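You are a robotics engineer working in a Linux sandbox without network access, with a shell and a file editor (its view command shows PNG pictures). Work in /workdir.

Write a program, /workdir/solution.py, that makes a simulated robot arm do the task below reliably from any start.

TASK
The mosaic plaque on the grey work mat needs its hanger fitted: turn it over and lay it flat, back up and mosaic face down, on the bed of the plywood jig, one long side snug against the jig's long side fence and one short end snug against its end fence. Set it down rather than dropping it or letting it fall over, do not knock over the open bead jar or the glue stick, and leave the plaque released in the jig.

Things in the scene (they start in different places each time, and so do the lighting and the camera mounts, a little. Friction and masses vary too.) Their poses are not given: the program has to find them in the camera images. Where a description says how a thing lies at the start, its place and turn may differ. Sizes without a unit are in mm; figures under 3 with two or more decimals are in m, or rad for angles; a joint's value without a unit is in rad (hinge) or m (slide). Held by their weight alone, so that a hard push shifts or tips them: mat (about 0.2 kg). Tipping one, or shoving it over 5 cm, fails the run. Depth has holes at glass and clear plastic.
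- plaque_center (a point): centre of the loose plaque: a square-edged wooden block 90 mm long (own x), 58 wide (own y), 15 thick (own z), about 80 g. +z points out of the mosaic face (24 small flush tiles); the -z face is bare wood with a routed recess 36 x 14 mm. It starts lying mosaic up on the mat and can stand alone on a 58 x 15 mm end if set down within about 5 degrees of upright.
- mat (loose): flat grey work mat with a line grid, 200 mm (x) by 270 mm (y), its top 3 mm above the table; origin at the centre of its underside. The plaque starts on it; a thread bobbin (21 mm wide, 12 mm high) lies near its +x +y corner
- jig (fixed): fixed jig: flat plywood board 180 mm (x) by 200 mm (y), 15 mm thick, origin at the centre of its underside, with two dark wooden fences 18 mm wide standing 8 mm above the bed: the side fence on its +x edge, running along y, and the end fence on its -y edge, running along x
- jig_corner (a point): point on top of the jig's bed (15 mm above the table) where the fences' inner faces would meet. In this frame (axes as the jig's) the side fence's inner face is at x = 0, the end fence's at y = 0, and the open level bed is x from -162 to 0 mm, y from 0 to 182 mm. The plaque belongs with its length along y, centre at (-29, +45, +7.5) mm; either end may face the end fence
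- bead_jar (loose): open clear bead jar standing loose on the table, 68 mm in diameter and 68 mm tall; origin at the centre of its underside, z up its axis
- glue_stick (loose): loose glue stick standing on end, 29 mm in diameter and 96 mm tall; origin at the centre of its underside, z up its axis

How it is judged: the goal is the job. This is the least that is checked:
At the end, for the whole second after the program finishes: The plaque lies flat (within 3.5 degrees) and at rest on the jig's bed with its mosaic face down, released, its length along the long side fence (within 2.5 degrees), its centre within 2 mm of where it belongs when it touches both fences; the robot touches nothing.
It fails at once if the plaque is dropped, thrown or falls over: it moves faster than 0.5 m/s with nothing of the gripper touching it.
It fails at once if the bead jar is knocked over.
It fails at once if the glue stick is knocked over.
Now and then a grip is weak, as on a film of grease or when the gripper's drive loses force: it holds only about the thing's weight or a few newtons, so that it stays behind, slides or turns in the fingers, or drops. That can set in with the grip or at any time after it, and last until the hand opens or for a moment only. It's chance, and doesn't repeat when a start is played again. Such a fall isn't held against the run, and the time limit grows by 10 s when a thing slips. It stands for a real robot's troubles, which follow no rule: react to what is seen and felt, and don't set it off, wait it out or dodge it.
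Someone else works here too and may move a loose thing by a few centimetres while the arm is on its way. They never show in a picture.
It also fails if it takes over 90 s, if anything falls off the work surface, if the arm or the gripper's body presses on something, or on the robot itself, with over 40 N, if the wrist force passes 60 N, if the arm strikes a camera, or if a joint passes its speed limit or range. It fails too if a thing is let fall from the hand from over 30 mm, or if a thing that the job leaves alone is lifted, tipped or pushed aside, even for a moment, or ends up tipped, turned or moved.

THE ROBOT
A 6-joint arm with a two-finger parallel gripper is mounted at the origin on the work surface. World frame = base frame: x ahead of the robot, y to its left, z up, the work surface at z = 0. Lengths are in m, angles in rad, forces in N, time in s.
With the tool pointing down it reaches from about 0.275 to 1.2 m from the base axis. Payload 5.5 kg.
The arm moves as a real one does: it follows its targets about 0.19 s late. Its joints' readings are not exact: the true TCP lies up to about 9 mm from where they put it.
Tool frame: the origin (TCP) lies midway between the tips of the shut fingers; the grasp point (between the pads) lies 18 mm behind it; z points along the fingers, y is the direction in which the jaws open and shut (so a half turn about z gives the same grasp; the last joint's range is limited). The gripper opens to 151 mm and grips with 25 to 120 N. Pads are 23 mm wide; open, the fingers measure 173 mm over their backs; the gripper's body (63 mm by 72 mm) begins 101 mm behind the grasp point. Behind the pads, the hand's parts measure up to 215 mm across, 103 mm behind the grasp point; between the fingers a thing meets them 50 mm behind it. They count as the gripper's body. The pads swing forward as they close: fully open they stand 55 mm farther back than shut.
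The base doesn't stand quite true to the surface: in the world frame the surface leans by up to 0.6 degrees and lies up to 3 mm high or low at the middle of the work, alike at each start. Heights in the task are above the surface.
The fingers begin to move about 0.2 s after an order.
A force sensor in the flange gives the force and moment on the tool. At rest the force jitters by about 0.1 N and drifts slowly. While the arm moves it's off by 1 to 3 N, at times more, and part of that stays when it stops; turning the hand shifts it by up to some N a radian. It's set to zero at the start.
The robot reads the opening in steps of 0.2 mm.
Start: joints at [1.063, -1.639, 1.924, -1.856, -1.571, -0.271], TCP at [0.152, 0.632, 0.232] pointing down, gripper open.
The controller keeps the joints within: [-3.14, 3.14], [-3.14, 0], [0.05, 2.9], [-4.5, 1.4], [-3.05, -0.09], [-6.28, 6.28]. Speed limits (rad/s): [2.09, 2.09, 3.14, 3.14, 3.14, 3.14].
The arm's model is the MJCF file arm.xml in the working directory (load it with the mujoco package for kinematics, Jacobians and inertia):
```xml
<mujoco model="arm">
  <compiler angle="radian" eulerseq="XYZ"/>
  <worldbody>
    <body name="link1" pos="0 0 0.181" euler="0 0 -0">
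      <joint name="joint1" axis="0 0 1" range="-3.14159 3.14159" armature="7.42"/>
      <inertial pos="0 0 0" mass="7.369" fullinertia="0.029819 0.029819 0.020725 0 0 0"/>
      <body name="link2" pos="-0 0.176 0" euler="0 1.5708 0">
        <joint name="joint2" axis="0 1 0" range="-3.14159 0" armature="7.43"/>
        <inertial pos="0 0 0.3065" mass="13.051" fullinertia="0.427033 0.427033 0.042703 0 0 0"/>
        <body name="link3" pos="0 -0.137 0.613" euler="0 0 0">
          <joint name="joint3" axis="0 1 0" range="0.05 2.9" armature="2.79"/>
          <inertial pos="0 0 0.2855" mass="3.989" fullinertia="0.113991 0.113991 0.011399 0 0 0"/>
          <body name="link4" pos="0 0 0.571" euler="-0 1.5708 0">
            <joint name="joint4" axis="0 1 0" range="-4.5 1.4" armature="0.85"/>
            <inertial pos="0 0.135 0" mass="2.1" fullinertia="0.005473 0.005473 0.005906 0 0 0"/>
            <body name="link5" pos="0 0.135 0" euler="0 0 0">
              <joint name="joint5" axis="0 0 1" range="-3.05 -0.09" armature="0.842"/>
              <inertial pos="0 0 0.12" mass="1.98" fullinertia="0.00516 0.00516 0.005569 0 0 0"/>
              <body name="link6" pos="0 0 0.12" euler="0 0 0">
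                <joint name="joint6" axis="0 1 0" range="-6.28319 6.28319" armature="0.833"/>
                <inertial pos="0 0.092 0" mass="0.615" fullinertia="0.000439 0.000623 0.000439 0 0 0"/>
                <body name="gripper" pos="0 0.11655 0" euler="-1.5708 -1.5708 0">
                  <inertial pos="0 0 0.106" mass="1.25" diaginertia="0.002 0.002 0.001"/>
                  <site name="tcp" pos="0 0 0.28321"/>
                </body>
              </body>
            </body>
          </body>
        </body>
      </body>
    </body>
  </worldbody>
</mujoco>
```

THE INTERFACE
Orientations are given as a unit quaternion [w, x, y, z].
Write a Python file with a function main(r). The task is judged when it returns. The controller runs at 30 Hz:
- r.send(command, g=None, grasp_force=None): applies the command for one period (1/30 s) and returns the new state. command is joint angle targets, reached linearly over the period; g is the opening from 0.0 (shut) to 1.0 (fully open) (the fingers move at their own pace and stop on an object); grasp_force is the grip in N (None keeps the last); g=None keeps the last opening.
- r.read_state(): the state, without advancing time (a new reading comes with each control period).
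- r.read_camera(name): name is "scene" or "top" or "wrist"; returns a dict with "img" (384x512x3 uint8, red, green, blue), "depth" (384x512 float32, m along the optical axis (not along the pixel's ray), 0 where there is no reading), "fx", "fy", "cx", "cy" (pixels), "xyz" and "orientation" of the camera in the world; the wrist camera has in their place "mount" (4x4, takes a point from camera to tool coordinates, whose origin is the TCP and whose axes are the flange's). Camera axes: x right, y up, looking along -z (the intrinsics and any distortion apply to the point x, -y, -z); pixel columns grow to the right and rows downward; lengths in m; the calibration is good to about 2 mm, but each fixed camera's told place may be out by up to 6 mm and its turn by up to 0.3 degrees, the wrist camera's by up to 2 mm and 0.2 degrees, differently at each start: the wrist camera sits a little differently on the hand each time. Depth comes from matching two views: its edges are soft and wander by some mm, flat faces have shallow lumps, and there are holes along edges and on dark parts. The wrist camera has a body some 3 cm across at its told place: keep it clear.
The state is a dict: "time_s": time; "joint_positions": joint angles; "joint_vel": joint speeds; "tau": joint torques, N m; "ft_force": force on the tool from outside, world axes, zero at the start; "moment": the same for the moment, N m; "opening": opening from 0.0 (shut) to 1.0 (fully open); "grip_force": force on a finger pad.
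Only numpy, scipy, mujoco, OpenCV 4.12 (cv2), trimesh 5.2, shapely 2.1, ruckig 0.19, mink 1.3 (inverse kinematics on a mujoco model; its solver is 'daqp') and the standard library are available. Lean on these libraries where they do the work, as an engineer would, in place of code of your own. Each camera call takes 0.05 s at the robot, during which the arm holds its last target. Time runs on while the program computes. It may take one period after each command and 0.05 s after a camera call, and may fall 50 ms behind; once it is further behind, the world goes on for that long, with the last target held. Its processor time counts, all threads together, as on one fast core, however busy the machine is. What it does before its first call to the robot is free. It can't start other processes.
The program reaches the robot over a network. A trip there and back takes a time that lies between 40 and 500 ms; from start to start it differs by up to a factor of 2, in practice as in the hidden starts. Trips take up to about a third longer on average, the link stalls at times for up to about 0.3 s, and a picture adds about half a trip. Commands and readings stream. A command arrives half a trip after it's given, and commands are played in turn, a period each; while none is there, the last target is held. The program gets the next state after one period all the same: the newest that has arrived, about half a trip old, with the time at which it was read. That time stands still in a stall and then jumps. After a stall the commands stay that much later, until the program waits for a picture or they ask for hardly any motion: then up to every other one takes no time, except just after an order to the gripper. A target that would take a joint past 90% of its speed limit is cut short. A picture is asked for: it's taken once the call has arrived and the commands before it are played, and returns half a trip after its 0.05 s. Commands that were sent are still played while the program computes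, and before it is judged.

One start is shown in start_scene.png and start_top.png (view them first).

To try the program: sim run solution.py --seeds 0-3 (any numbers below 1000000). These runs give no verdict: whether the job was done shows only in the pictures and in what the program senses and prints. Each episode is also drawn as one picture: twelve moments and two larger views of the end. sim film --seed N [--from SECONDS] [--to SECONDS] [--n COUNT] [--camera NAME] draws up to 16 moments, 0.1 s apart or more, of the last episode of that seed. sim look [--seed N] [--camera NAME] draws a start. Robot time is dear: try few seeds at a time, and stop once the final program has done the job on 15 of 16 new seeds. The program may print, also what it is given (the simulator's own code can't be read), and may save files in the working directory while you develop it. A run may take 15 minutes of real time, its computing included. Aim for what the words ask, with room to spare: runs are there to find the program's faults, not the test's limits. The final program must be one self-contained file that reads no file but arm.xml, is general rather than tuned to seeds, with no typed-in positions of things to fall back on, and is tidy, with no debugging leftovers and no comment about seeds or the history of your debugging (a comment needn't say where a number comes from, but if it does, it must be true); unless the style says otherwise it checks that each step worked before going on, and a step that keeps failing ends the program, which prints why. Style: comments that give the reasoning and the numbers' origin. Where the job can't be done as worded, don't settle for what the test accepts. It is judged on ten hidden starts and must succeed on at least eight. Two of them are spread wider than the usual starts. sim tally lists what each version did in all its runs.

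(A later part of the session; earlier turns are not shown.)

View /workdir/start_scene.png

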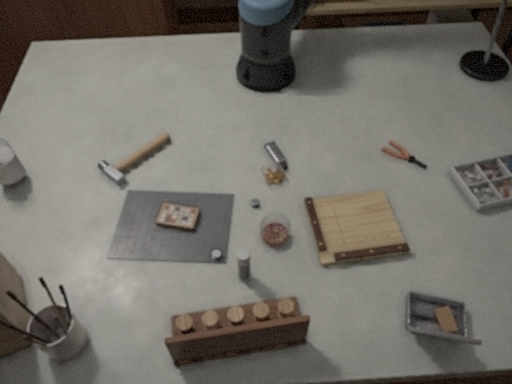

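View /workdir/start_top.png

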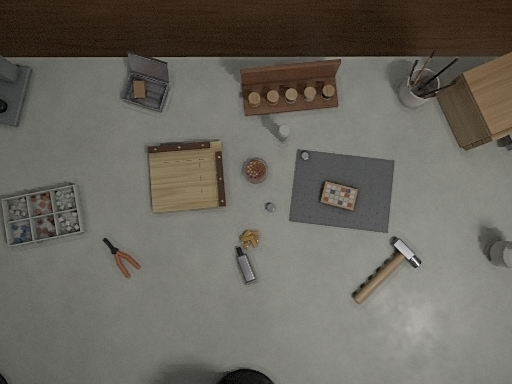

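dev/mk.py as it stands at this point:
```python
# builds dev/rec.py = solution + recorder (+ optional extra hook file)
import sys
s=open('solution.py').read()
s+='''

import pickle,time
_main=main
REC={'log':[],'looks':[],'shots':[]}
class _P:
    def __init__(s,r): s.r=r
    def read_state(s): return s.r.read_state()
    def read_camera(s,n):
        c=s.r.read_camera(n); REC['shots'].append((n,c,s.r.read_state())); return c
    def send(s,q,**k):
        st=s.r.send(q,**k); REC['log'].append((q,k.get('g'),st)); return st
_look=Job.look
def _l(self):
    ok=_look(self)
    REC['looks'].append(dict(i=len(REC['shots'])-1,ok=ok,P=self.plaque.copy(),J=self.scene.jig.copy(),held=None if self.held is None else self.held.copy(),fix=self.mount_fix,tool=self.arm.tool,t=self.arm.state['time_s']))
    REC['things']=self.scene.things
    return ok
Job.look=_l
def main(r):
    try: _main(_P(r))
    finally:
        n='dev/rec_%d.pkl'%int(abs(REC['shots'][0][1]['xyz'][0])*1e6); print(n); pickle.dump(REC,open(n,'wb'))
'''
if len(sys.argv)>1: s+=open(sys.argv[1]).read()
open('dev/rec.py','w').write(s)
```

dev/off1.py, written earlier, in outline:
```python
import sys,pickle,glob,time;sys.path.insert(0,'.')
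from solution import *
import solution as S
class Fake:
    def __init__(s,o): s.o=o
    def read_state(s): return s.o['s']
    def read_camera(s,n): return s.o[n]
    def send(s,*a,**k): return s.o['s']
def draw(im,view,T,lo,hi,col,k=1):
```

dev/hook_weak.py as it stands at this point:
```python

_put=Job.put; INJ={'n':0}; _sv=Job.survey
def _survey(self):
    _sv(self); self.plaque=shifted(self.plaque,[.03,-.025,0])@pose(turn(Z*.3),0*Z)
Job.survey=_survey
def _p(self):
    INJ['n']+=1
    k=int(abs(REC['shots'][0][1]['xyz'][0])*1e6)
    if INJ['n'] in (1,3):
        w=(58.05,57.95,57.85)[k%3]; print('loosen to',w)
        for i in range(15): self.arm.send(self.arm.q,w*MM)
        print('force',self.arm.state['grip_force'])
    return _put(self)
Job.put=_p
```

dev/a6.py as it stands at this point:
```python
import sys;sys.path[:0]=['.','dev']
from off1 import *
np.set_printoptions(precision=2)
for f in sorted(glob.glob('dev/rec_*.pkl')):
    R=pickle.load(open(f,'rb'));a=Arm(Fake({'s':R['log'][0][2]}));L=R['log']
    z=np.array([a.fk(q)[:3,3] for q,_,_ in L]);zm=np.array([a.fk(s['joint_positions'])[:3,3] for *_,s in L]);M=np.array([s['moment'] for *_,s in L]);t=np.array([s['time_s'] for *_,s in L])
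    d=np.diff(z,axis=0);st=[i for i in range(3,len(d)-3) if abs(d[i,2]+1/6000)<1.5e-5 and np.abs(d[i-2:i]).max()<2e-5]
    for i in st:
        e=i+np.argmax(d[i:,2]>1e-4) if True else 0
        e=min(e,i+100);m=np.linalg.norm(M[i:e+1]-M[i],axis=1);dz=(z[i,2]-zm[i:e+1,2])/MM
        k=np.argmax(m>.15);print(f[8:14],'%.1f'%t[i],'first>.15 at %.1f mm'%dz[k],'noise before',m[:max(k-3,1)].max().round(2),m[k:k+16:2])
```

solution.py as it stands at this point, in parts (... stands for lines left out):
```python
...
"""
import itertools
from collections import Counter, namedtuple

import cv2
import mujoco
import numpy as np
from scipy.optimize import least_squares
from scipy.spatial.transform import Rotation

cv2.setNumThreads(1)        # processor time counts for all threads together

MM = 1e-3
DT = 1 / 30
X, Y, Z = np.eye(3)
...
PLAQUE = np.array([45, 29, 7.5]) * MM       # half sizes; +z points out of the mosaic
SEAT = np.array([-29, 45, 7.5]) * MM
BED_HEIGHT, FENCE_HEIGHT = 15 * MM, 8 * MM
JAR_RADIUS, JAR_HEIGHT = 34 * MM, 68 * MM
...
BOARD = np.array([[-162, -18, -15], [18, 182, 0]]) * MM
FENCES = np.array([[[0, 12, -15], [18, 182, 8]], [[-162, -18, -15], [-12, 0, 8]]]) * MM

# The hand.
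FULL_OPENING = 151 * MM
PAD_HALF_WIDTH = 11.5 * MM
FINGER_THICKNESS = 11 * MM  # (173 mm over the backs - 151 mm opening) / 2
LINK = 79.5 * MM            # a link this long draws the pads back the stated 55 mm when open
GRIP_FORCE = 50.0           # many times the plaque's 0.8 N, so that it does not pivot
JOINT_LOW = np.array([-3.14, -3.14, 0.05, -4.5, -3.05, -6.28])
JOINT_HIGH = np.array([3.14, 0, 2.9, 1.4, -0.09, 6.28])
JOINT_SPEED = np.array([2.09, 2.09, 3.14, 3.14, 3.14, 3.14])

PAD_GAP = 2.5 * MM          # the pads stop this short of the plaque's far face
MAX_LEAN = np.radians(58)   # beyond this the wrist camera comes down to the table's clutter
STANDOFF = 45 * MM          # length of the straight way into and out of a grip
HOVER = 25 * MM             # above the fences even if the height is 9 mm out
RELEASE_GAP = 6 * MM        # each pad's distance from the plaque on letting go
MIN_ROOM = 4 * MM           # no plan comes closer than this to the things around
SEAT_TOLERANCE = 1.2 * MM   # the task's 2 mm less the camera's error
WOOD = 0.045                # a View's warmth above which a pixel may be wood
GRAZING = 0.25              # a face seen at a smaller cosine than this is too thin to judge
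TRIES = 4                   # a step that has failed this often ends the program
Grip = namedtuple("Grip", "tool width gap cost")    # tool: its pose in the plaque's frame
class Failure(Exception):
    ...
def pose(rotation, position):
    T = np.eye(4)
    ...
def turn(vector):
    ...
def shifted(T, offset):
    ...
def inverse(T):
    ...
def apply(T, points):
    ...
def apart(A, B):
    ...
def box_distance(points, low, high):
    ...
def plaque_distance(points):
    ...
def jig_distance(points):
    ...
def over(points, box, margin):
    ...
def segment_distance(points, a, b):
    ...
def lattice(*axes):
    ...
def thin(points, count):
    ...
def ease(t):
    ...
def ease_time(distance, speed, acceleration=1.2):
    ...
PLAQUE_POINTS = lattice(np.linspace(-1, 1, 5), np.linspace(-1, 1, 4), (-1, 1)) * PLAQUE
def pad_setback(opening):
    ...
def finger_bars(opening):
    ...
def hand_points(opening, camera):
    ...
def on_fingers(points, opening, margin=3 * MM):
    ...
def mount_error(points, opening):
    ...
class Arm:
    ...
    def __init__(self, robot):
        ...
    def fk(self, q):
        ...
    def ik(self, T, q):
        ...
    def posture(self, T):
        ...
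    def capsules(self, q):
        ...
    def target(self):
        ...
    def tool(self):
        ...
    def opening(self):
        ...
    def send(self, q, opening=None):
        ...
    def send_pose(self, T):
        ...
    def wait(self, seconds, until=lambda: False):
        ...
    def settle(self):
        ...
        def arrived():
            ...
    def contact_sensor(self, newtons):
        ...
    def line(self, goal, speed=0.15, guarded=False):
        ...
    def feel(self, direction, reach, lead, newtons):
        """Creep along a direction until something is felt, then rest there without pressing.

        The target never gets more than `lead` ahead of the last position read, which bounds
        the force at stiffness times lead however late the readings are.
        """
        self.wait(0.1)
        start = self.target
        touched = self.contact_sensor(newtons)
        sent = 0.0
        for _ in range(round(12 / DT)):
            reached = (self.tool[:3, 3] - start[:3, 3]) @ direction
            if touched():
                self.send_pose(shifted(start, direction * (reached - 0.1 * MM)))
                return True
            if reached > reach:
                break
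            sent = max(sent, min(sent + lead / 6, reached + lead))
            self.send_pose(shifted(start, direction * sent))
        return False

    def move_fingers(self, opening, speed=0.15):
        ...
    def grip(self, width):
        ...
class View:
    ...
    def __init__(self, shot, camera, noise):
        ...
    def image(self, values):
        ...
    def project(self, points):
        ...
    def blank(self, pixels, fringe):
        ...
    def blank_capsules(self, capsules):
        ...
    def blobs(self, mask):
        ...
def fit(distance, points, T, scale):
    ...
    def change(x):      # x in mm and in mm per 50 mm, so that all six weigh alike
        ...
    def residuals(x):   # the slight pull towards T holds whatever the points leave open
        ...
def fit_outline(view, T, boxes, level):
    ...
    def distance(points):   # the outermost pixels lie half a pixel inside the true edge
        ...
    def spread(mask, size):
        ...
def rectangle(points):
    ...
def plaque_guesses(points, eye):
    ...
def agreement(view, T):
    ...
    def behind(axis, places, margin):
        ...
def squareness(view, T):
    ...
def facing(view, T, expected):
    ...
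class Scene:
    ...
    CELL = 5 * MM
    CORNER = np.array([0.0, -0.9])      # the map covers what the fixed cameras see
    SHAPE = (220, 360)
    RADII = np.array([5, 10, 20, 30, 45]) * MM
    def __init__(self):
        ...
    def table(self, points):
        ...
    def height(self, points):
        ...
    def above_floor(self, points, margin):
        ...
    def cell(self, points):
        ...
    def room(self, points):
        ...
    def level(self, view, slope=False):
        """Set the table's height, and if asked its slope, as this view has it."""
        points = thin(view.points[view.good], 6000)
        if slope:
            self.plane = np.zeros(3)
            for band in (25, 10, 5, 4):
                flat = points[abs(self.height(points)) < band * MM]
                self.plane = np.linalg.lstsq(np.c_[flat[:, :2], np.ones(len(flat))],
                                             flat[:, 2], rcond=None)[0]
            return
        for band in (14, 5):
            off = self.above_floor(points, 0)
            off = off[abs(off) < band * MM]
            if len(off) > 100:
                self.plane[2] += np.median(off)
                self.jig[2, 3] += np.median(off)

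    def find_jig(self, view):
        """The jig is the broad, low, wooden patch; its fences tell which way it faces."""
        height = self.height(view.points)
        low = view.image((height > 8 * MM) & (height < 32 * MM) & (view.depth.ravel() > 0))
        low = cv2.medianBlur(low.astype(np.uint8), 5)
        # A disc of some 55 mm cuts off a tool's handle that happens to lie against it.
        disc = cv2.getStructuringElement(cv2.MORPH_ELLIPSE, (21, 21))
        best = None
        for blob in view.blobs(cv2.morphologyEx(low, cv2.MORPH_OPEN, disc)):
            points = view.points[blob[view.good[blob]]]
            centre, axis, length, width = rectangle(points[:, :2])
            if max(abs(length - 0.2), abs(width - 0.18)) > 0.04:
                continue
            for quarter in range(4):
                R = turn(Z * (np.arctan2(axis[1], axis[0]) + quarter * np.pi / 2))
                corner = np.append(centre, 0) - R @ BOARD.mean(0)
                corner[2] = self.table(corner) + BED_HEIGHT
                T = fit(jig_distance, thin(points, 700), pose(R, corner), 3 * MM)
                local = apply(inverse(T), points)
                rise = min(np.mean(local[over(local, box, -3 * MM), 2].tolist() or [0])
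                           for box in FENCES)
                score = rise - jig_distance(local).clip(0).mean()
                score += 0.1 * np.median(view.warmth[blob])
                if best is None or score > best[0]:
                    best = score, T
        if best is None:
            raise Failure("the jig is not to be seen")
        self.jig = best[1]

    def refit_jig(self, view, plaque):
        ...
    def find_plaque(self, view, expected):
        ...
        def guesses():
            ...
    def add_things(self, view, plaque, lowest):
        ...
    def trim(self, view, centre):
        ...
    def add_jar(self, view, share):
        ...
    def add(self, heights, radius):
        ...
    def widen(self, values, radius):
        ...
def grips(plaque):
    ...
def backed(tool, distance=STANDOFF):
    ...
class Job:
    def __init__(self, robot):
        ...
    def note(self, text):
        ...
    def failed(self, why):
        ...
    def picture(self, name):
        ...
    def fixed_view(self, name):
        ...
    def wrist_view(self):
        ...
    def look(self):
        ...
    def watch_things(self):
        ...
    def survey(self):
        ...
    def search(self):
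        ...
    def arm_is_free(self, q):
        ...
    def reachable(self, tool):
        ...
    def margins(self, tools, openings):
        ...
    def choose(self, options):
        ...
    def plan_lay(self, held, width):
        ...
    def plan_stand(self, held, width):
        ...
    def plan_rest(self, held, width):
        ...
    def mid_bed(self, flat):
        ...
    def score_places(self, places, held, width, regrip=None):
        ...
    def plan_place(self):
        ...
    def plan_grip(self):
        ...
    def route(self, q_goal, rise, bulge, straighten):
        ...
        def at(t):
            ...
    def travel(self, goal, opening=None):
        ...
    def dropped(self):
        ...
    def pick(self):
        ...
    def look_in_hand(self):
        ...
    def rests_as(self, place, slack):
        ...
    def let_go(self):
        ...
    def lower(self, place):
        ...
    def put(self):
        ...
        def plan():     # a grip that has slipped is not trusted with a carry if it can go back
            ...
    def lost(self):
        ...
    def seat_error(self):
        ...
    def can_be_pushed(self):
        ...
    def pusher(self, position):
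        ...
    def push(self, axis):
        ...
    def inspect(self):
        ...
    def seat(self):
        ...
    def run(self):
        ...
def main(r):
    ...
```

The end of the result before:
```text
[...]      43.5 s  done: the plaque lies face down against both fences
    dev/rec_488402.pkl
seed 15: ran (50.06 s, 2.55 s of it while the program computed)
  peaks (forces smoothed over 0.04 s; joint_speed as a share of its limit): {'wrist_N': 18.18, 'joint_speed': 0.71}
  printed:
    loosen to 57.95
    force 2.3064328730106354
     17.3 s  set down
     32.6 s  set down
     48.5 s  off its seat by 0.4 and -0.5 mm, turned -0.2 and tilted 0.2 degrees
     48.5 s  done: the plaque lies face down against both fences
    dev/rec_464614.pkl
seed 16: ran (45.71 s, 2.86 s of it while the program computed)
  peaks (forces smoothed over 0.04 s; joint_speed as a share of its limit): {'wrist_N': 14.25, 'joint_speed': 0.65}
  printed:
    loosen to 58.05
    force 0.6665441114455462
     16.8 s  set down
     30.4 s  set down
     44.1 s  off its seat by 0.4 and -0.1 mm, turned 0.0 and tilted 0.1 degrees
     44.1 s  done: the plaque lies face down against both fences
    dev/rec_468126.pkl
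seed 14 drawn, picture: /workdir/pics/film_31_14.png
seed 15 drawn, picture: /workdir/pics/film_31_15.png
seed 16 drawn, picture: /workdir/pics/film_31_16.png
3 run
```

```bash
cd /workdir; sed -i 's/(58.05,57.95,57.85)\[k%3\]/(58.09,58.2)[k%2]/' dev/hook_weak.py; python dev/mk.py dev/hook_weak.py; sim run dev/rec.py --seeds 17-19
```

```text
seed 17: ran (61.49 s, 3.2 s of it while the program computed)
  peaks (forces smoothed over 0.04 s; joint_speed as a share of its limit): {'wrist_N': 15.7, 'joint_speed': 0.7}
  printed:
    loosen to 58.2
    force 0.09927689563483
     10.6 s  the plaque slid in the fingers as it was lifted
     23.9 s  set down
    loosen to 58.2
    force 0.07064414807246067
     33.8 s  the plaque slid in the fingers as it was lifted
     45.8 s  set down
     60.0 s  off its seat by 0.3 and -0.4 mm, turned 0.1 and tilted 0.0 degrees
     60.0 s  done: the plaque lies face down against both fences
    dev/rec_495309.pkl
seed 18: ran (45.05 s, 2.67 s of it while the program computed)
  peaks (forces smoothed over 0.04 s; joint_speed as a share of its limit): {'wrist_N': 15.31, 'joint_speed': 0.66}
  printed:
    loosen to 58.09
    force 0.6611304637044668
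     16.0 s  set down
     29.8 s  set down
     43.4 s  off its seat by -0.1 and -0.6 mm, turned 0.0 and tilted 0.1 degrees
     43.4 s  done: the plaque lies face down against both fences
    dev/rec_477864.pkl
seed 19: ran (63.3 s, 3.97 s of it while the program computed)
  peaks (forces smoothed over 0.04 s; joint_speed as a share of its limit): {'wrist_N': 17.2, 'joint_speed': 0.69}
  printed:
    loosen to 58.09
    force 0.08954703225754201
     11.3 s  the plaque slid in the fingers as it was lifted
     25.7 s  set down
    loosen to 58.09
    force 0.43015770614147186
     35.6 s  the plaque slid in the fingers as it was lifted
     47.7 s  set down
     61.8 s  off its seat by 0.4 and -0.8 mm, turned -0.1 and tilted 0.0 degrees
     61.8 s  done: the plaque lies face down against both fences
    dev/rec_490810.pkl
seed 17 drawn, picture: /workdir/pics/film_34_17.png
seed 18 drawn, picture: /workdir/pics/film_34_18.png
seed 19 drawn, picture: /workdir/pics/film_34_19.png
3 run
```

```bash
cd /workdir; sed -n 640,1340p solution.py
```

```text
                continue
            for quarter in range(4):
                R = turn(Z * (np.arctan2(axis[1], axis[0]) + quarter * np.pi / 2))
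                corner = np.append(centre, 0) - R @ BOARD.mean(0)
                corner[2] = self.table(corner) + BED_HEIGHT
                T = fit(jig_distance, thin(points, 700), pose(R, corner), 3 * MM)
                local = apply(inverse(T), points)
                rise = min(np.mean(local[over(local, box, -3 * MM), 2].tolist() or [0])
                           for box in FENCES)
                score = rise - jig_distance(local).clip(0).mean()
                score += 0.1 * np.median(view.warmth[blob])
                if best is None or score > best[0]:
                    best = score, T
        if best is None:
            raise Failure("the jig is not to be seen")
        self.jig = best[1]

    def refit_jig(self, view, plaque):
        """Measure the jig again in a wrist view, if enough of it shows."""
        points = view.points[view.good]
        local = apply(inverse(self.jig), points)
        keep = over(local, BOARD, 25 * MM) & (local[:, 2] < 14 * MM) & (local[:, 2] > -20 * MM)
        points, local = points[keep], local[keep]
        shown = local[over(local, BOARD, 0), :2]
        if len(shown) < 6000 or np.ptp(shown, axis=0).min() < 0.11:
            return
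        # Slide the outline first: the fit below only pulls in from a few millimetres.
        sample = thin(local, 1200)
        slides = lattice(np.arange(-21, 22, 3), np.arange(-21, 22, 3), [0]) * MM
        moved = sample - slides[:, None]
        model = (FENCE_HEIGHT * (over(moved, FENCES[0], 0) | over(moved, FENCES[1], 0))
                 - BED_HEIGHT * ~over(moved, BOARD, 0))
        misfit = np.minimum(abs(moved[..., 2] - model), 6 * MM).mean(1)
        slide = slides[np.argmin(misfit + 1e-3 * np.linalg.norm(slides, axis=1))]
        T = shifted(self.jig, self.jig[:3, :3] @ slide)
        if plaque is not None:
            points = points[plaque_distance(apply(inverse(plaque), points)) > 3 * MM]
        for scale in (2 * MM, 0.5 * MM):
            local = apply(inverse(T), points)
            near = (abs(jig_distance(local)) < 3 * scale + 2 * MM) & (local[:, 2] > -9 * MM)
            # The middle of the bed says nothing about x and y, so it gets fewer points.
            middle = over(local, np.array([[-0.162, 0], [0, 0.182]]), -6 * MM)
            T = fit(jig_distance, np.vstack([thin(points[near & middle], 400),
                                             thin(points[near & ~middle], 1000)]), T, scale)
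        self.jig = fit_outline(view, T, FENCES, FENCE_HEIGHT)

    def find_plaque(self, view, expected):
        """The plaque's pose in this view, or None."""
        margin = 3 * view.noise
        raised = view.good & (self.above_floor(view.points, margin) > 5.5 * MM + view.noise)
        candidates = view.points[raised]

        def guesses():
            if expected is not None:
                yield expected
            masks = [raised]
            if self.grown:      # if it has fallen against something, cut that away
                masks.append(raised & (self.height(view.points)
                                       > self.grown[0][self.cell(view.points)] + 4 * MM))
            for mask in masks:
                for blob in view.blobs(mask):
                    points = thin(view.points[blob], 1500)
                    if 40 * MM < np.ptp(points, axis=0).max() < 130 * MM and (
                            np.mean(view.warmth[blob] > WOOD) > 0.1):
                        yield from plaque_guesses(points, view.camera[:3, 3])

        best, best_score = None, 0.8
        for T in guesses():
            for reach, scale in ((10 * MM, 3 * view.noise), (4 * view.noise, view.noise)):
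                near = candidates[abs(plaque_distance(apply(inverse(T), candidates))) < reach]
                if len(near) < 60:
                    break
                T = fit(plaque_distance, thin(near, 1200), T, scale)
            else:
                score = agreement(view, T)
                if score > best_score:
                    best, best_score = T, score
            if best_score > 0.95:
                break
        if best is None:
            return None
        cosine = squareness(view, best)
        if abs(cosine) > GRAZING:
            best = fit_outline(view, best, [np.array([-PLAQUE, PLAQUE])],
                               np.sign(cosine) * PLAQUE[2])
        return facing(view, best, expected)

    def add_things(self, view, plaque, lowest):
        """Enter what stands higher than `lowest`, but for the jig and the plaque.

        Tall things stay on the map, so one that was moved is avoided in both places.
        """
        height = self.height(view.points)
        mask = view.image(view.good & (height > lowest)).astype(np.uint8)
        mask = cv2.erode(mask, np.ones((2, 2), np.uint8)).ravel() > 0
        points, height = view.points[mask], height[mask]
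        slack = 5 * MM + 8 * view.noise
        other = ~(over(apply(inverse(self.jig), points), BOARD, slack) & (height < 32 * MM))
        other &= plaque_distance(apply(inverse(plaque), points)) > 1.5 * slack
        seen = np.zeros(self.SHAPE)
        np.maximum.at(seen, self.cell(points[other]), height[other])
        # The soft edges that were left out are some three pixels wide: give them back.
        self.add(seen, 3 * np.median(view.depth) / view.focal[0])

    def trim(self, view, centre):
        """Take the fixed cameras' blur off low things near `centre`, where bare floor shows."""
        bare = view.points[view.good & (self.above_floor(view.points, 0) < 6 * MM)]
        cell = self.cell(bare[np.linalg.norm(bare - centre, axis=1) < 0.11])
        self.things[cell] *= self.things[cell] > 35 * MM

    def add_jar(self, view, share):
        """The jar gives no depth: it is where this share of a circle of its size is on holes."""
        wall = np.c_[self.cells, self.table(self.cells) + 0.75 * JAR_HEIGHT]
        pixel, _, inside = view.project(wall)
        holes = (inside & (view.depth.ravel()[pixel] == 0)).reshape(self.SHAPE)
        ring = np.zeros((13, 13), np.float32)
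        cv2.circle(ring, (6, 6), int(JAR_RADIUS / self.CELL), 1)
        jar = cv2.filter2D(holes.astype(np.float32), -1, ring / ring.sum()) > share
        self.add(JAR_HEIGHT * jar, JAR_RADIUS)

    def add(self, heights, radius):
        self.things = np.maximum(self.things, self.widen(heights, radius))
        things = np.where(self.things > 0, self.things, -1.0)   # bare table is no obstacle
        self.grown = [self.widen(things, radius) for radius in self.RADII]

    def widen(self, values, radius):
        size = 2 * round(radius / self.CELL) + 1
        return cv2.dilate(values.astype(np.float32),
                          cv2.getStructuringElement(cv2.MORPH_ELLIPSE, (size, size)))


# ---------------------------------------------------------------------------- the job

def grips(plaque):
    """The grips from which the plaque, resting as it does, can be brought a step further."""
    up = plaque[2, :3]
    mosaic_up, mosaic_down = up[2] > 0.7, up[2] < -0.7
    # (the face that the hand comes from, its lean from that face's normal), the best first.
    if mosaic_down:
        ways = [(-Z, 0), (-Z, 25), (-Z, 45)]
    else:
        ways = [(Z if mosaic_up else -Z, degrees) for degrees in (45, 38, 52)]
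        if not mosaic_up:       # should its back be out of reach, it can be stood elsewhere
            ways += [(-Z, 90), (Z, 45)]
    # (gap beside each pad, extra height): usual, for a tight place, and to clear a fence.
    fits = np.array([(15, 0), (7, 0), (7, 6)]) * MM
    for across, sign, (side, degrees), camera, (gap, extra) in itertools.product(
            (1, 0), (1, -1), ways, (1, -1), fits):
        lean = np.radians(degrees)
        towards = sign * np.eye(3)[1 - across]
        z = -side * np.cos(lean) - towards * np.sin(lean)
        x = camera * (side * np.sin(lean) - towards * np.cos(lean))
        if -z @ up < np.cos(MAX_LEAN) or abs(up[across]) > 0.5:
            continue
        # The pads' leading corners stop short of the far face, so that it can be laid on
        # that face, and in line with the centre, so that the weight has little leverage.
        tip = (side * (PAD_GAP + extra + PAD_HALF_WIDTH * np.sin(lean) - PLAQUE[2])
               - towards * PAD_HALF_WIDTH * np.sin(2 * lean) / np.sqrt(2))
        width = 2 * PLAQUE[across]
        tool = pose(np.column_stack([x, np.cross(z, x), z]), tip + z * pad_setback(width))
        # A cost is the room worth giving up to avoid it. Best is the camera facing the broad
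        # face and the usual fit; a grip on the ends must lean towards or away from the base
        # to reach the seat, where the arm or the rack is often in the way.
        cost = (0.3 * abs(degrees - ways[0][1]) + 20 * (camera < 0) + 15 * (across == 0)
                + 15 * (gap < 10 * MM) + 30 * (extra > 0) + 30 * (side @ ways[0][0] < 0)) * MM
        yield Grip(tool, width, gap, cost)


def backed(tool, distance=STANDOFF):
    return shifted(tool, -distance * tool[:3, 2])


class Job:
    def __init__(self, robot):
        self.robot = robot
        self.arm = Arm(robot)
        self.scene = Scene()
        self.plaque = None          # its pose when it was last seen or put down
        self.held = None            # the tool's pose in the plaque's frame while it is held
        self.camera = None          # the wrist camera's place on the hand
        self.mount_fix = None
        self.failures = Counter()

    def note(self, text):
        print(f"{self.arm.state['time_s']:5.1f} s  {text}")

    def failed(self, why):
        self.note(why)
        self.failures[why] += 1
        if self.failures[why] >= TRIES:
            raise Failure(f"{why}, {TRIES} times")
        return False

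    # ------------------------------------------------------------------------ looking

    def picture(self, name):
        shot = self.robot.read_camera(name)
        self.arm.state = self.robot.read_state()
        return shot

    def fixed_view(self, name):
        """A fixed camera's view with the arm blanked out; its depth scatters by 2 mm."""
        shot = self.picture(name)
        w, x, y, z = shot["orientation"]
        view = View(shot, pose(Rotation.from_quat([x, y, z, w]).as_matrix(), shot["xyz"]), 2 * MM)
        # Behind the pads the hand reaches 108 mm from its axis.
        *arm, (flange, tip, _) = self.arm.capsules(self.arm.state["joint_positions"])
        view.blank_capsules(arm + [(flange, tip, 0.07)])
        return view

    def wrist_view(self):
        """The wrist camera's view with the fingers blanked out; its depth is good to 0.6 mm."""
        self.arm.settle()
        shot = self.picture("wrist")
        tool, opening = self.arm.tool, self.arm.opening
        if self.mount_fix is None:
            view = View(shot, shot["mount"], 0.6 * MM)
            self.mount_fix = -mount_error(view.points[view.good], opening)
        view = View(shot, tool @ shifted(shot["mount"], self.mount_fix), 0.6 * MM)
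        close = np.flatnonzero(view.good & (view.depth.ravel() < 0.27))
        view.blank(close[on_fingers(apply(inverse(tool), view.points[close]), opening)], 2)
        view.blank_capsules(self.arm.capsules(self.arm.state["joint_positions"])[:3])
        return view

    def look(self):
        """Measure the table, the jig and the plaque from the wrist; True if the plaque shows."""
        view, scene = self.wrist_view(), self.scene
        expected = self.plaque if self.held is None else self.arm.tool @ inverse(self.held)
        scene.level(view)
        scene.refit_jig(view, expected)
        found = scene.find_plaque(view, expected)
        if found is None:
            return False
        self.plaque = found
        scene.trim(view, found[:3, 3])
        scene.add_things(view, found, 8 * MM)
        return True

    def watch_things(self):
        """Look for a jar or glue stick that has been moved; the arm seldom hides this view."""
        view, scene = self.fixed_view("scene"), self.scene
        plane = scene.plane
        scene.level(view, slope=True)
        # Leave out the plaque's surroundings: this camera and the arm may disagree by 20 mm.
        view.good &= np.linalg.norm(view.points - self.plaque[:3, 3], axis=1) > 80 * MM
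        scene.add_things(view, self.plaque, 40 * MM)
        scene.add_jar(view, 0.93)       # from here the jar scored over 0.96, a clear bag 0.91
        scene.plane = plane

    def survey(self):
        view, scene = self.fixed_view("top"), self.scene
        self.camera = self.picture("wrist")["mount"][:3, 3]
        scene.level(view, slope=True)
        scene.find_jig(view)
        self.plaque = scene.find_plaque(view, None)
        if self.plaque is None:
            raise Failure("the plaque is not to be seen")
        scene.add_things(view, self.plaque, 11 * MM)
        scene.add_jar(view, 0.77)       # from here the jar scored over 0.84, a clear bag 0.69
        self.watch_things()

    def search(self):
        """Find a plaque that is not where it was thought to be."""
        self.held = None
        arm, scene = self.arm, self.scene
        # Straight up, higher than the plaque or the glue stick can stand.
        arm.line(shifted(arm.target, Z * max(0.13 - scene.height(arm.target[:3, 3]), 0)), 0.3)
        if self.look():
            return
        for parked, name in itertools.product((False, True), ("top", "scene")):
            if parked and name == "top":        # the arm itself may be hiding it
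                self.travel(arm.fk(arm.home))
                arm.settle()
            view = self.fixed_view(name)
            scene.level(view)
            found = scene.find_plaque(view, None)
            if found is None:
                continue
            # A grip among other things cannot be planned from so far away: look from close by.
            self.plaque = found
            outward = found[:3, 3] * (1, 1, 0) / np.linalg.norm(found[:2, 3])
            above = found[:3, 3] - 0.02 * outward
            above[2] = scene.table(above) + 0.14
            self.travel(pose(np.column_stack([outward, np.cross(-Z, outward), -Z]), above),
                        0.6 * FULL_OPENING)
            self.look()
            return
        raise Failure("the plaque is lost from sight")

    # ------------------------------------------------------------------------ planning

    def arm_is_free(self, q):
        """Whether the wrist and hand keep clear of the arm's own links and of tall things."""
        if q is None:
            return False
        capsules = self.arm.capsules(q)
        wrist = np.array([capsule[0] for capsule in capsules[3:]])
        hand = apply(self.arm.fk(q), np.array([self.camera, 0 * Z, -0.12 * Z, -0.22 * Z]))
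        for points, links in ((wrist, capsules[:2]), (hand, capsules[:3])):
            if any(segment_distance(points, a, b).min() < r + 0.06 for a, b, r in links):
< truncated lines 301-403 >
... > best_score:
                best, best_score = grip, score
        if best is None:
            raise Failure("there is no room for the hand to grip the plaque")
        return best

    # ------------------------------------------------------------------------ moving

    def route(self, q_goal, rise, bulge, straighten):
        """Duration and pose function of a way that goes up, across and down, overlapping.

        The hand turns as it would if the joints went straight, so they never wind up.
        Straightening the wrist on the way keeps the camera from sweeping the forearm.
        """
        arm = self.arm
        q_start, start, goal = arm.q, arm.target[:3, 3], arm.fk(q_goal)[:3, 3]
        top = max(start[2], goal[2]) + rise
        across = (goal - start) * (1, 1, 0)
        sideways = np.cross(Z, across) / max(np.linalg.norm(across), 1 * MM) * bulge
        # Slower with the plaque, so that one that slips out is not flung.
        speed = 0.6 if self.held is None else 0.4
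        up, down = ease_time(top - start[2], speed), ease_time(top - goal[2], speed)
        middle = max(ease_time(np.linalg.norm(across) + abs(bulge), speed),
                     *(ease_time(angle, 0.65 * limit, 6.0)
                       for angle, limit in zip(abs(q_goal - q_start), JOINT_SPEED)))
        leave = 0.3 * up
        descend = max(leave + middle - 0.7 * down, 0.5 * up)

        def at(t):
            s = ease((t - leave) / middle)
            q = q_start + s * (q_goal - q_start)
            q[4] += straighten * 4 * s * (1 - s) * (-np.pi / 2 - q[4])
            z = (top - start[2]) * ease(t / up) - (top - goal[2]) * ease((t - descend) / down)
            return pose(arm.fk(q)[:3, :3],
                        start + s * across + 4 * s * (1 - s) * sideways + z * Z), q
        return max(descend + down, leave + middle, up), at

    def travel(self, goal, opening=None):
        """Go to a pose by the lowest way with room to spare; False if the plaque drops."""
        arm, scene = self.arm, self.scene
        q_goal = arm.posture(goal)
        if q_goal is None:
            raise Failure("a pose is out of the arm's reach")
        shape = [hand_points(w, self.camera) for w in (arm.opening, opening) if w is not None]
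        if self.held is not None:
            shape.append(apply(inverse(self.held), PLAQUE_POINTS))
        shape = np.vstack(shape)
        far = apart(goal, arm.target)[0] > 0.15
        # Going round is preferred to going over, so that a drop is short and misses the jar.
        ways = sorted(itertools.product((0, 0.025, 0.05, 0.09, 0.14, 0.2),
                                        (0, 0.06, -0.06, 0.12, -0.12) if far else [0], (0, 0.7)),
                      key=lambda way: 3 * way[0] + abs(way[1]) + 0.2 * way[2])
        best, best_margin = None, -np.inf
        for way in ways:
            duration, at = self.route(q_goal, *way)
            samples = [at(t) for t in np.linspace(0, duration, 30)]
            points = apply(np.array([T for T, _ in samples]), shape)
            # Wanted: 35 mm from things, 15 mm from the floor and from a resting plaque,
            # or as much as the two ends of the way have.
            gaps = [(scene.room(points), 35 * MM),
                    (scene.above_floor(points, 10 * MM).min(-1), 15 * MM)]
            if self.held is None:
                gaps.append((plaque_distance(apply(inverse(self.plaque), points)).min(-1), 15 * MM))
            margin = min(gap.min() - min(wanted, gap[0], gap[-1]) for gap, wanted in gaps)
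            if margin > best_margin and all(self.arm_is_free(arm.ik(T, q))
                                            for T, q in samples[4:-2:3]):
                best, best_margin = (duration, at), margin
                if margin > -2 * MM:
                    break
        if best_margin < -15 * MM:
            raise Failure("there is no free way for the hand")
        duration, at = best
        count = int(np.ceil(duration / DT))
        path = [arm.q]
        for t in np.linspace(0, duration, count + 1)[1:]:
            path.append(arm.ik(at(t)[0], path[-1]))
            if path[-1] is None:
                raise Failure("the way leaves the arm's reach")
        # Stretch the time if the way asks for more than 75% of a joint's speed limit.
        stretch = max(1, np.max(abs(np.diff(path, axis=0)) / JOINT_SPEED) / DT / 0.75)
        ticks = np.linspace(0, count, int(np.ceil(count * stretch)) + 1)[1:]
        for q in np.column_stack([np.interp(ticks, range(count + 1), j) for j in np.transpose(path)]):
            arm.send(q, opening)
            if self.dropped():
                return False
        return True

    def dropped(self):
        """The fingers shut when the plaque leaves them: it is 15 mm at its thinnest."""
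        return self.held is not None and self.arm.opening < 10 * MM

    # ------------------------------------------------------------------------ the steps

    def pick(self):
        """Grip the resting plaque; True if the fingers have closed on it."""
        arm = self.arm
        grip = self.plan_grip()
        for _ in range(TRIES):
            self.travel(backed(self.plaque @ grip.tool), grip.width + 2 * grip.gap)
            if not self.look():
                self.failed("the plaque is not where it was expected")
                self.search()
                return False
            self.watch_things()
            grip = self.plan_grip()
            distance, angle = apart(backed(self.plaque @ grip.tool), arm.target)
            if distance < 20 * MM and angle < np.radians(10):
                break
        else:
            return self.failed("the plaque does not stay put")
        arm.move_fingers(grip.width + 2 * grip.gap)
        start = backed(self.plaque @ grip.tool)
        arm.line(start)
        # A last look, as it may have been moved meanwhile. From 14 mm back the open pads
        # still pass over a lying plaque.
        if not (arm.line(backed(self.plaque @ grip.tool, 14 * MM), 0.08, guarded=True)
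                and self.look()):
            arm.line(start)
            return self.failed("the way in to the plaque is not clear")
        distance, angle = apart(backed(self.plaque @ grip.tool, 14 * MM), arm.target)
        if (distance > 5 * MM or angle > np.radians(5)
                or not arm.line(self.plaque @ grip.tool, 0.04, guarded=True)):
            arm.line(start)
            return self.failed("the plaque is not between the fingers")
        if not arm.grip(grip.width):
            arm.move_fingers(grip.width + 2 * grip.gap)
            arm.line(start)
            return self.failed("the fingers did not close on the plaque")
        self.held = grip.tool
        return True

    def look_in_hand(self):
        """Measure how the plaque sits in the fingers; False if they have lost it."""
        seen = self.look()
        tool = self.arm.tool
        if self.dropped() or (seen and apart(self.plaque, tool)[0] > 70 * MM):
            return False
        if not seen:        # the fingers are still held apart, so it is there
            self.plaque = tool @ inverse(self.held)
        # Flat pads square the faces between them better than the camera's 1 degree.
        jaws = tool[:3, 1]
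        axis = self.plaque[:3, np.argmax(abs(jaws @ self.plaque[:3, :3]))]
        twist = np.cross(axis * np.sign(axis @ jaws), jaws)
        if np.linalg.norm(twist) < np.radians(3):
            self.plaque = pose(turn(twist) @ self.plaque[:3, :3], self.plaque[:3, 3])
        self.held = inverse(self.plaque) @ tool
        return True

    def rests_as(self, place, slack):
        """Whether the plaque is as level as at `place`, and no more than `slack` higher."""
        up = place[2, :3] @ self.plaque[2, :3]
        lowest = [self.scene.height(apply(T, PLAQUE_POINTS)).min() for T in (self.plaque, place)]
        # It stands alone within 5 degrees of upright; 3 leaves room for the camera's error.
        return up > np.cos(np.radians(3)) and lowest[0] - lowest[1] < slack

    def let_go(self):
        self.arm.move_fingers(self.arm.opening + 2 * RELEASE_GAP, 0.04)
        self.held = None
        self.arm.line(backed(self.arm.target))

    def lower(self, place):
        """From just above a place, lower the plaque until it is felt to land; True if it is."""
        arm, tool = self.arm, place @ self.held
        early = -min(self.margins([tool], [arm.opening])[1][0], 0)  # a pad may land first
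        arm.line(shifted(tool, (HOVER - 10 * MM + early) * Z))
        # The camera has the height to about 1 mm, so the creep starts 3 mm above it. Straight
        # down the arm is stiffest, at 35 N/mm, so the lead is 1 mm. The touch is light so
        # that it is mostly felt before a weak grip slides.
        return (arm.line(shifted(tool, (3 * MM + early) * Z), 0.04, guarded=True)
                and arm.feel(-Z, 5.5 * MM, lead=1 * MM, newtons=1)), early

    def put(self):
        """Lift the gripped plaque, carry it to the bed and let go once it rests there."""
        arm, origin, gripped = self.arm, self.plaque, self.held
        arm.line(shifted(arm.target, HOVER * Z))
        if not self.look_in_hand():
            return self.lost()
        distance, angle = apart(self.held, gripped)
        weak = distance > 6 * MM or angle > np.radians(6)
        if weak:
            self.failed("the plaque slid in the fingers as it was lifted")
            if self.rests_as(origin, 2 * MM):
                return self.let_go()

        def plan():     # a grip that has slipped is not trusted with a carry if it can go back
            back = weak and self.choose(self.score_places([(origin, 0)], self.held, arm.opening))
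            return origin if back and back[1] is not None else self.plan_place()

        place = plan()
        while True:
            if not (self.travel(shifted(place @ self.held, HOVER * Z)) and self.look_in_hand()):
                return self.lost()
            self.watch_things()
            place = plan()
            distance, angle = apart(shifted(place, HOVER * Z), self.plaque)
            if distance > 35 * MM or angle > np.radians(10):
                self.failed("the plaque is not over its place")
                continue
            felt, early = self.lower(place)
            if not self.look_in_hand():
                return self.lost()
            # In a weak grip it slides rather than being felt, and the picture must decide.
            if self.rests_as(place, 2.5 * MM + early if felt else 1 * MM):
                self.note("set down" if felt else "set down, sliding in the fingers")
                return self.let_go()
            self.failed("the plaque did not come to rest squarely")
            arm.line(shifted(arm.target, HOVER * Z))
            place = plan()

    def lost(self):
        self.failed("the plaque slipped out of the fingers")
        self.search()

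    def seat_error(self):
        """The plaque's offset from its seat, its turn from the fence and its tilt (face down)."""
        local = inverse(self.scene.jig) @ self.plaque
        skew = (np.arctan2(-local[0, 0], local[1, 0]) + np.pi / 2) % np.pi - np.pi / 2
        tilt = np.arccos(np.clip(-local[2, 2], -1, 1))
        return local[:3, 3] - SEAT, np.degrees(skew), np.degrees(tilt)

    def can_be_pushed(self):
        """Face down on the bed, roughly in line, with bed left for the fingers behind it."""
        offset, skew, tilt = self.seat_error()
        return (tilt < 4 and abs(skew) < 15 and abs(offset[2]) < 5 * MM
                and -65 * MM < offset[0] < 6 * MM and -6 * MM < offset[1] < 60 * MM)

    def pusher(self, position):
        """The upright hand at a place in the jig's frame, its camera towards the side fence."""
        return self.scene.jig @ pose(np.column_stack([X, -Y, -Z]), position)

    def push(self, axis):
        """Push the plaque along the jig's x or y until the fence is felt."""
        arm, jig = self.arm, self.scene.jig
        direction = (X, -Y)[axis]
        local = inverse(jig) @ self.plaque
        extent = abs(direction @ local[:3, :3]) @ PLAQUE
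        finger = (PAD_HALF_WIDTH, FINGER_THICKNESS)[axis]
        # In line with the centre, so that it does not turn; the tips clear the bed by 5 mm.
        start = np.append(local[:2, 3], 5 * MM) - direction * (extent + finger + 6 * MM)
        end = start.copy()
        end[axis] = 2 * SEAT[axis] - direction[axis] * finger
        self.travel(self.pusher(start + 25 * MM * Z), 0.0)
        arm.wait(1.5, lambda: arm.opening < 1 * MM)
        done = (arm.line(self.pusher(start), 0.08, guarded=True)
                and arm.line(self.pusher(end - 3 * MM * direction), 0.04, guarded=True)
                # Sideways the arm gives about 7 N/mm, so 2 mm of lead adds some 15 N. The
                # plaque weighs 0.8 N, so 3 N cannot be its friction.
                and arm.feel(jig[:3, :3] @ direction, 8 * MM, lead=2 * MM, newtons=3))
        back = shifted(arm.target, -5 * MM * jig[:3, :3] @ direction)
        arm.line(back)
        arm.line(shifted(back, 25 * MM * Z))
        if done:
            local[axis, 3] = SEAT[axis]
            self.plaque = jig @ local
        return done

    def inspect(self):
        """Look at the plaque on the bed from above its free long side."""
        centre = (inverse(self.scene.jig) @ self.plaque)[:3, 3]
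        self.travel(self.pusher(centre + np.array([-47, 0, 30]) * MM), 0.0)
        if self.look():
            return True
        self.failed("the plaque is not where it was expected")
        self.search()
        return False

    def seat(self):
        """Push the face-down plaque into the corner; True once it is seen to lie there."""
        if not (self.inspect() and self.can_be_pushed()):
            return False
        # The long fence first, as it squares the plaque best.
        felt = self.push(0) and self.look() and self.can_be_pushed() and self.push(1)
        if not self.inspect():
            return False
        offset, skew, tilt = self.seat_error()
        self.note(f"off its seat by {offset[0] / MM:.1f} and {offset[1] / MM:.1f} mm, "
                  f"turned {skew:.1f} and tilted {tilt:.1f} degrees")
        if not felt:
            return self.failed("a fence was not felt where it should be")
        # An offset into a fence can only be the camera's error, so only gaps count.
        gap = np.hypot(min(offset[0], 0), max(offset[1], 0))
        if gap > SEAT_TOLERANCE or abs(skew) > 1.5 or tilt > 2:
            return self.failed("the plaque is not snug in the corner")
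        return True

    def run(self):
        self.survey()
        for _ in range(20):
            if self.can_be_pushed():
                if self.seat():
                    return
            elif self.pick():
                self.put()
        raise Failure("the plaque is no nearer its seat after 20 steps")


def main(r):
    job = Job(r)
    try:
```

```bash
cd /workdir; python - <<'E'
s=open('solution.py').read()
def rep(a,b):
    global s
    assert s.count(a)==1,(s.count(a),a);s=s.replace(a,b)
def between(a,b,new):
    global s
    i=s.index(a);j=s.index(b,i);s=s[:i]+new+s[j:]
rep("GRIP_FORCE = 50.0           # many times the plaque's 0.8 N, so that it does not pivot","GRIP_FORCE = 25.0           # the least there is, and still 30 times the plaque's weight")
rep("""            if reached > reach:
                break
            sent = max(sent, min(sent + lead / 6, reached + lead))""","""            if reached > reach - 0.3 * MM:
                break
            sent = max(sent, min(sent + lead / 6, reached + lead, reach))""")
rep('''"""Creep along a direction until something is felt, then rest there without pressing.''','''"""Creep up to `reach`; if something is felt, rest there without pressing and say True.''')
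between("    def lower(self, place):","    def put(self):",'''    def lower(self, place):
        """Lower the plaque onto a place; whether it was felt to land, and how high it may be."""
        arm, tool = self.arm, place @ self.held
        early = -min(self.margins([tool], [arm.opening])[1][0], 0)  # a pad may land first
        height = max(arm.target[2, 3] - tool[2, 3], 12 * MM + early)
        arm.line(shifted(tool, height * Z))
        arm.settle()
        # All of it by feel, as the plaque may have slid down since the picture. The camera
        # has the height to about 1 mm, so only the last 3 mm need the small lead that suits
        # the arm's 35 N/mm, and the light touch that is felt before a weak grip slides.
        felt = (arm.feel(-Z, height - early - 3 * MM, lead=2.5 * MM, newtons=2)
                or arm.feel(-Z, 6 * MM, lead=1 * MM, newtons=1))
        return felt, 2.5 * MM + early if felt else 1 * MM

''')
rep("felt, early = self.lower(place)","felt, slack = self.lower(place)")
rep("self.rests_as(place, 2.5 * MM + early if felt else 1 * MM)","self.rests_as(place, slack)")
rep("for band in (14, 5):","for band in (25, 8, 4):")
between("        low = view.image((height > 8 * MM)","            centre, axis, length, width = rectangle(points[:, :2])","""        low = (height > 8 * MM) & (height < 32 * MM) & (view.depth.ravel() > 0)
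        # A disc of some 55 mm cuts off a tool's handle that happens to lie against it. Colour
        # cuts off broader neighbours, but glare can spoil it, so it is tried with and without.
        disc = cv2.getStructuringElement(cv2.MORPH_ELLIPSE, (21, 21))
        blobs = []
        for mask in (low, low & (view.warmth > WOOD / 2)):
            mask = cv2.medianBlur(view.image(mask).astype(np.uint8), 5)
            blobs += view.blobs(cv2.morphologyEx(mask, cv2.MORPH_OPEN, disc))
        best = None
        for blob in blobs:
            points = view.points[blob]
""")
rep("            points = view.points[blob]\n","            points = view.points[blob[low[blob]]]\n")
rep("""        self.plaque = scene.find_plaque(view, None)
        if self.plaque is None:
""","""        self.plaque = scene.find_plaque(view, None)
        if self.plaque is None:
            self.plaque = scene.find_plaque(self.fixed_view("top"), None)
        if self.plaque is None:
""")
rep("""        if plaque is not None:
            points = points[plaque_distance(apply(inverse(plaque), points)) > 3 * MM]
""","""        points = points[plaque_distance(apply(inverse(plaque), points)) > 3 * MM]
""")
rep("""        for q in np.column_stack([np.interp(ticks, range(count + 1), j) for j in np.transpose(path)]):
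""","""        for q in interp1d(range(count + 1), path, axis=0)(ticks):
""")
rep("from scipy.optimize","from scipy.interpolate import interp1d\nfrom scipy.optimize")
rep("        # A last look, as it may","        # A last look, as it may")
rep("""        # Slower with the plaque, so that one that slips out is not flung.""","""        # With the plaque, stay under the 0.5 m/s at which the task calls it thrown.""")
rep("""      # from here the jar scored over 0.96, a clear bag 0.91""","""      # the jar measured 0.97 or more, a clear bag up to 0.91""")
rep("""      # from here the jar scored over 0.84, a clear bag 0.69""","""      # the jar measured 0.84 or more, a clear bag up to 0.69""")
open('solution.py','w').write(s)
E
awk 'length>100' solution.py
cat > dev/off4.py <<'E'
import sys;sys.path[:0]=['.','dev']
from off1 import *
ims=[]
for f in sorted(glob.glob('dev/rec_*.pkl')):
    R=pickle.load(open(f,'rb'));o={'top':R['shots'][0][1],'wrist':R['shots'][1][1],'scene':R['shots'][2][1],'s':R['shots'][0][2]}
    j=Job(Fake(o));j.survey();v=j.fixed_view('top');L=R['looks']
    tall=[n for n,c,s in R['shots']]
    print(f[8:14],'ag %.2f'%agreement(v,j.plaque),j.plaque[2,2].round(2),'plaque',(L[0]['P']-j.plaque)[:3,3]/MM,'jig',(L[-1]['J']-j.scene.jig)[:3,3]/MM,np.degrees(L[-1]['J'][1,0]-j.scene.jig[1,0]).round(1),'missed',sum(not l['ok'] for l in L))
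    ims.append(cv2.applyColorMap(np.clip(R['things']/.12*255,0,255).astype('u1'),cv2.COLORMAP_TURBO)[::-1,::-1])
cv2.imwrite('m.png',np.vstack([np.hstack(ims[i:i+5]) for i in range(0,20,5)]))
E
export OMP_NUM_THREADS=1; python dev/off4.py; sed -i 's/def feel(d,reach,lead,newtons): a.line(shifted(a.target,d\*.003));r.st\[.time_s.\]+=1.2;return True/def feel(d,reach,lead,newtons): a.line(shifted(a.target,d*(reach if newtons==2 else .003)));r.st["time_s"]+=1.2;return newtons!=2/' dev/mock.py; python dev/mock.py wide 100
```

View /workdir/m.png

```text
454136 ag 0.91 1.0 plaque [-1.4 -5.3  6.3] jig [ 7.  -2.9  9. ] -0.7 missed 0
457231 ag 0.88 1.0 plaque [  9.6 -15.    3.6] jig [  7.  -11.3   9.2] 1.0 missed 0
458264 ag 0.94 1.0 plaque [ 6.  -3.9  2.9] jig [10.4  2.5  3.7] 0.9 missed 0
464121 ag 0.93 1.0 plaque [ 9.9 -5.5  4.3] jig [ 5.2 -4.8  4.9] -0.6 missed 2
464614 ag 0.96 1.0 plaque [  2.7 -12.4   5.3] jig [ 5.8 -2.5  6.4] 0.9 missed 0
467245 ag 0.92 1.0 plaque [ 3.9 -5.  10.2] jig [ 4.3 -3.1 12.5] -0.1 missed 0
467565 ag 0.91 1.0 plaque [-1.7 -7.  -0.5] jig [-2.5 -7.   3. ] 0.2 missed 0
468126 ag 0.89 1.0 plaque [4.4 0.3 8.4] jig [ 6.8 -2.3  8.5] -0.1 missed 0
468624 ag 0.93 1.0 plaque [-4.6 -8.3 -1.3] jig [-2.9 -4.3  1.1] -0.8 missed 0
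474880 ag 0.93 1.0 plaque [ 1.1 -8.1  2.1] jig [-4.9 -9.   3.2] -1.9 missed 0
476865 ag 0.90 1.0 plaque [  3.4 -12.5   9.9] jig [ 0.2 -8.4 15.2] 0.4 missed 1
477864 ag 0.88 1.0 plaque [ 1.8 -4.2  6.2] jig [ 2.7 -7.8 10.1] 0.8 missed 0
481647 ag 0.92 1.0 plaque [ 0.6 -3.8 -1.4] jig [5.5 2.7 3.4] 1.1 missed 0
488402 ag 0.94 1.0 plaque [  5.5 -12.5  -4.8] jig [  5.4 -13.1  -1. ] -0.2 missed 0
489211 ag 0.90 1.0 plaque [-2.  -4.2  0.7] jig [6.2 3.7 3.1] 1.2 missed 0
490810 ag 0.96 1.0 plaque [ 2.7 -9.9  5.5] jig [ -3.6 -12.4   9.1] -0.9 missed 0
491473 ag 0.89 1.0 plaque [-0.2 -7.7 -0.1] jig [-2.1 -6.9  1.3] -1.3 missed 1
493967 ag 0.88 1.0 plaque [ 1.9 -7.3  3.1] jig [ 4.4 -1.7  5. ] 0.5 missed 0
494394 ag 0.90 1.0 plaque [ 6.5 -6.2  5.2] jig [ 4.7 -0.2  5.1] 2.1 missed 0
495309 ag 0.93 1.0 plaque [  9.1 -11.6  10.3] jig [  6.4 -11.6  15.5] -0.5 missed 0
97 ok 42 0.65 1.1 10 2 [565. 133.  10.] [0. 0. 1.] 33 [-100.3  454.5] [ 676.2 -318.6] []
100 100 42.95
```

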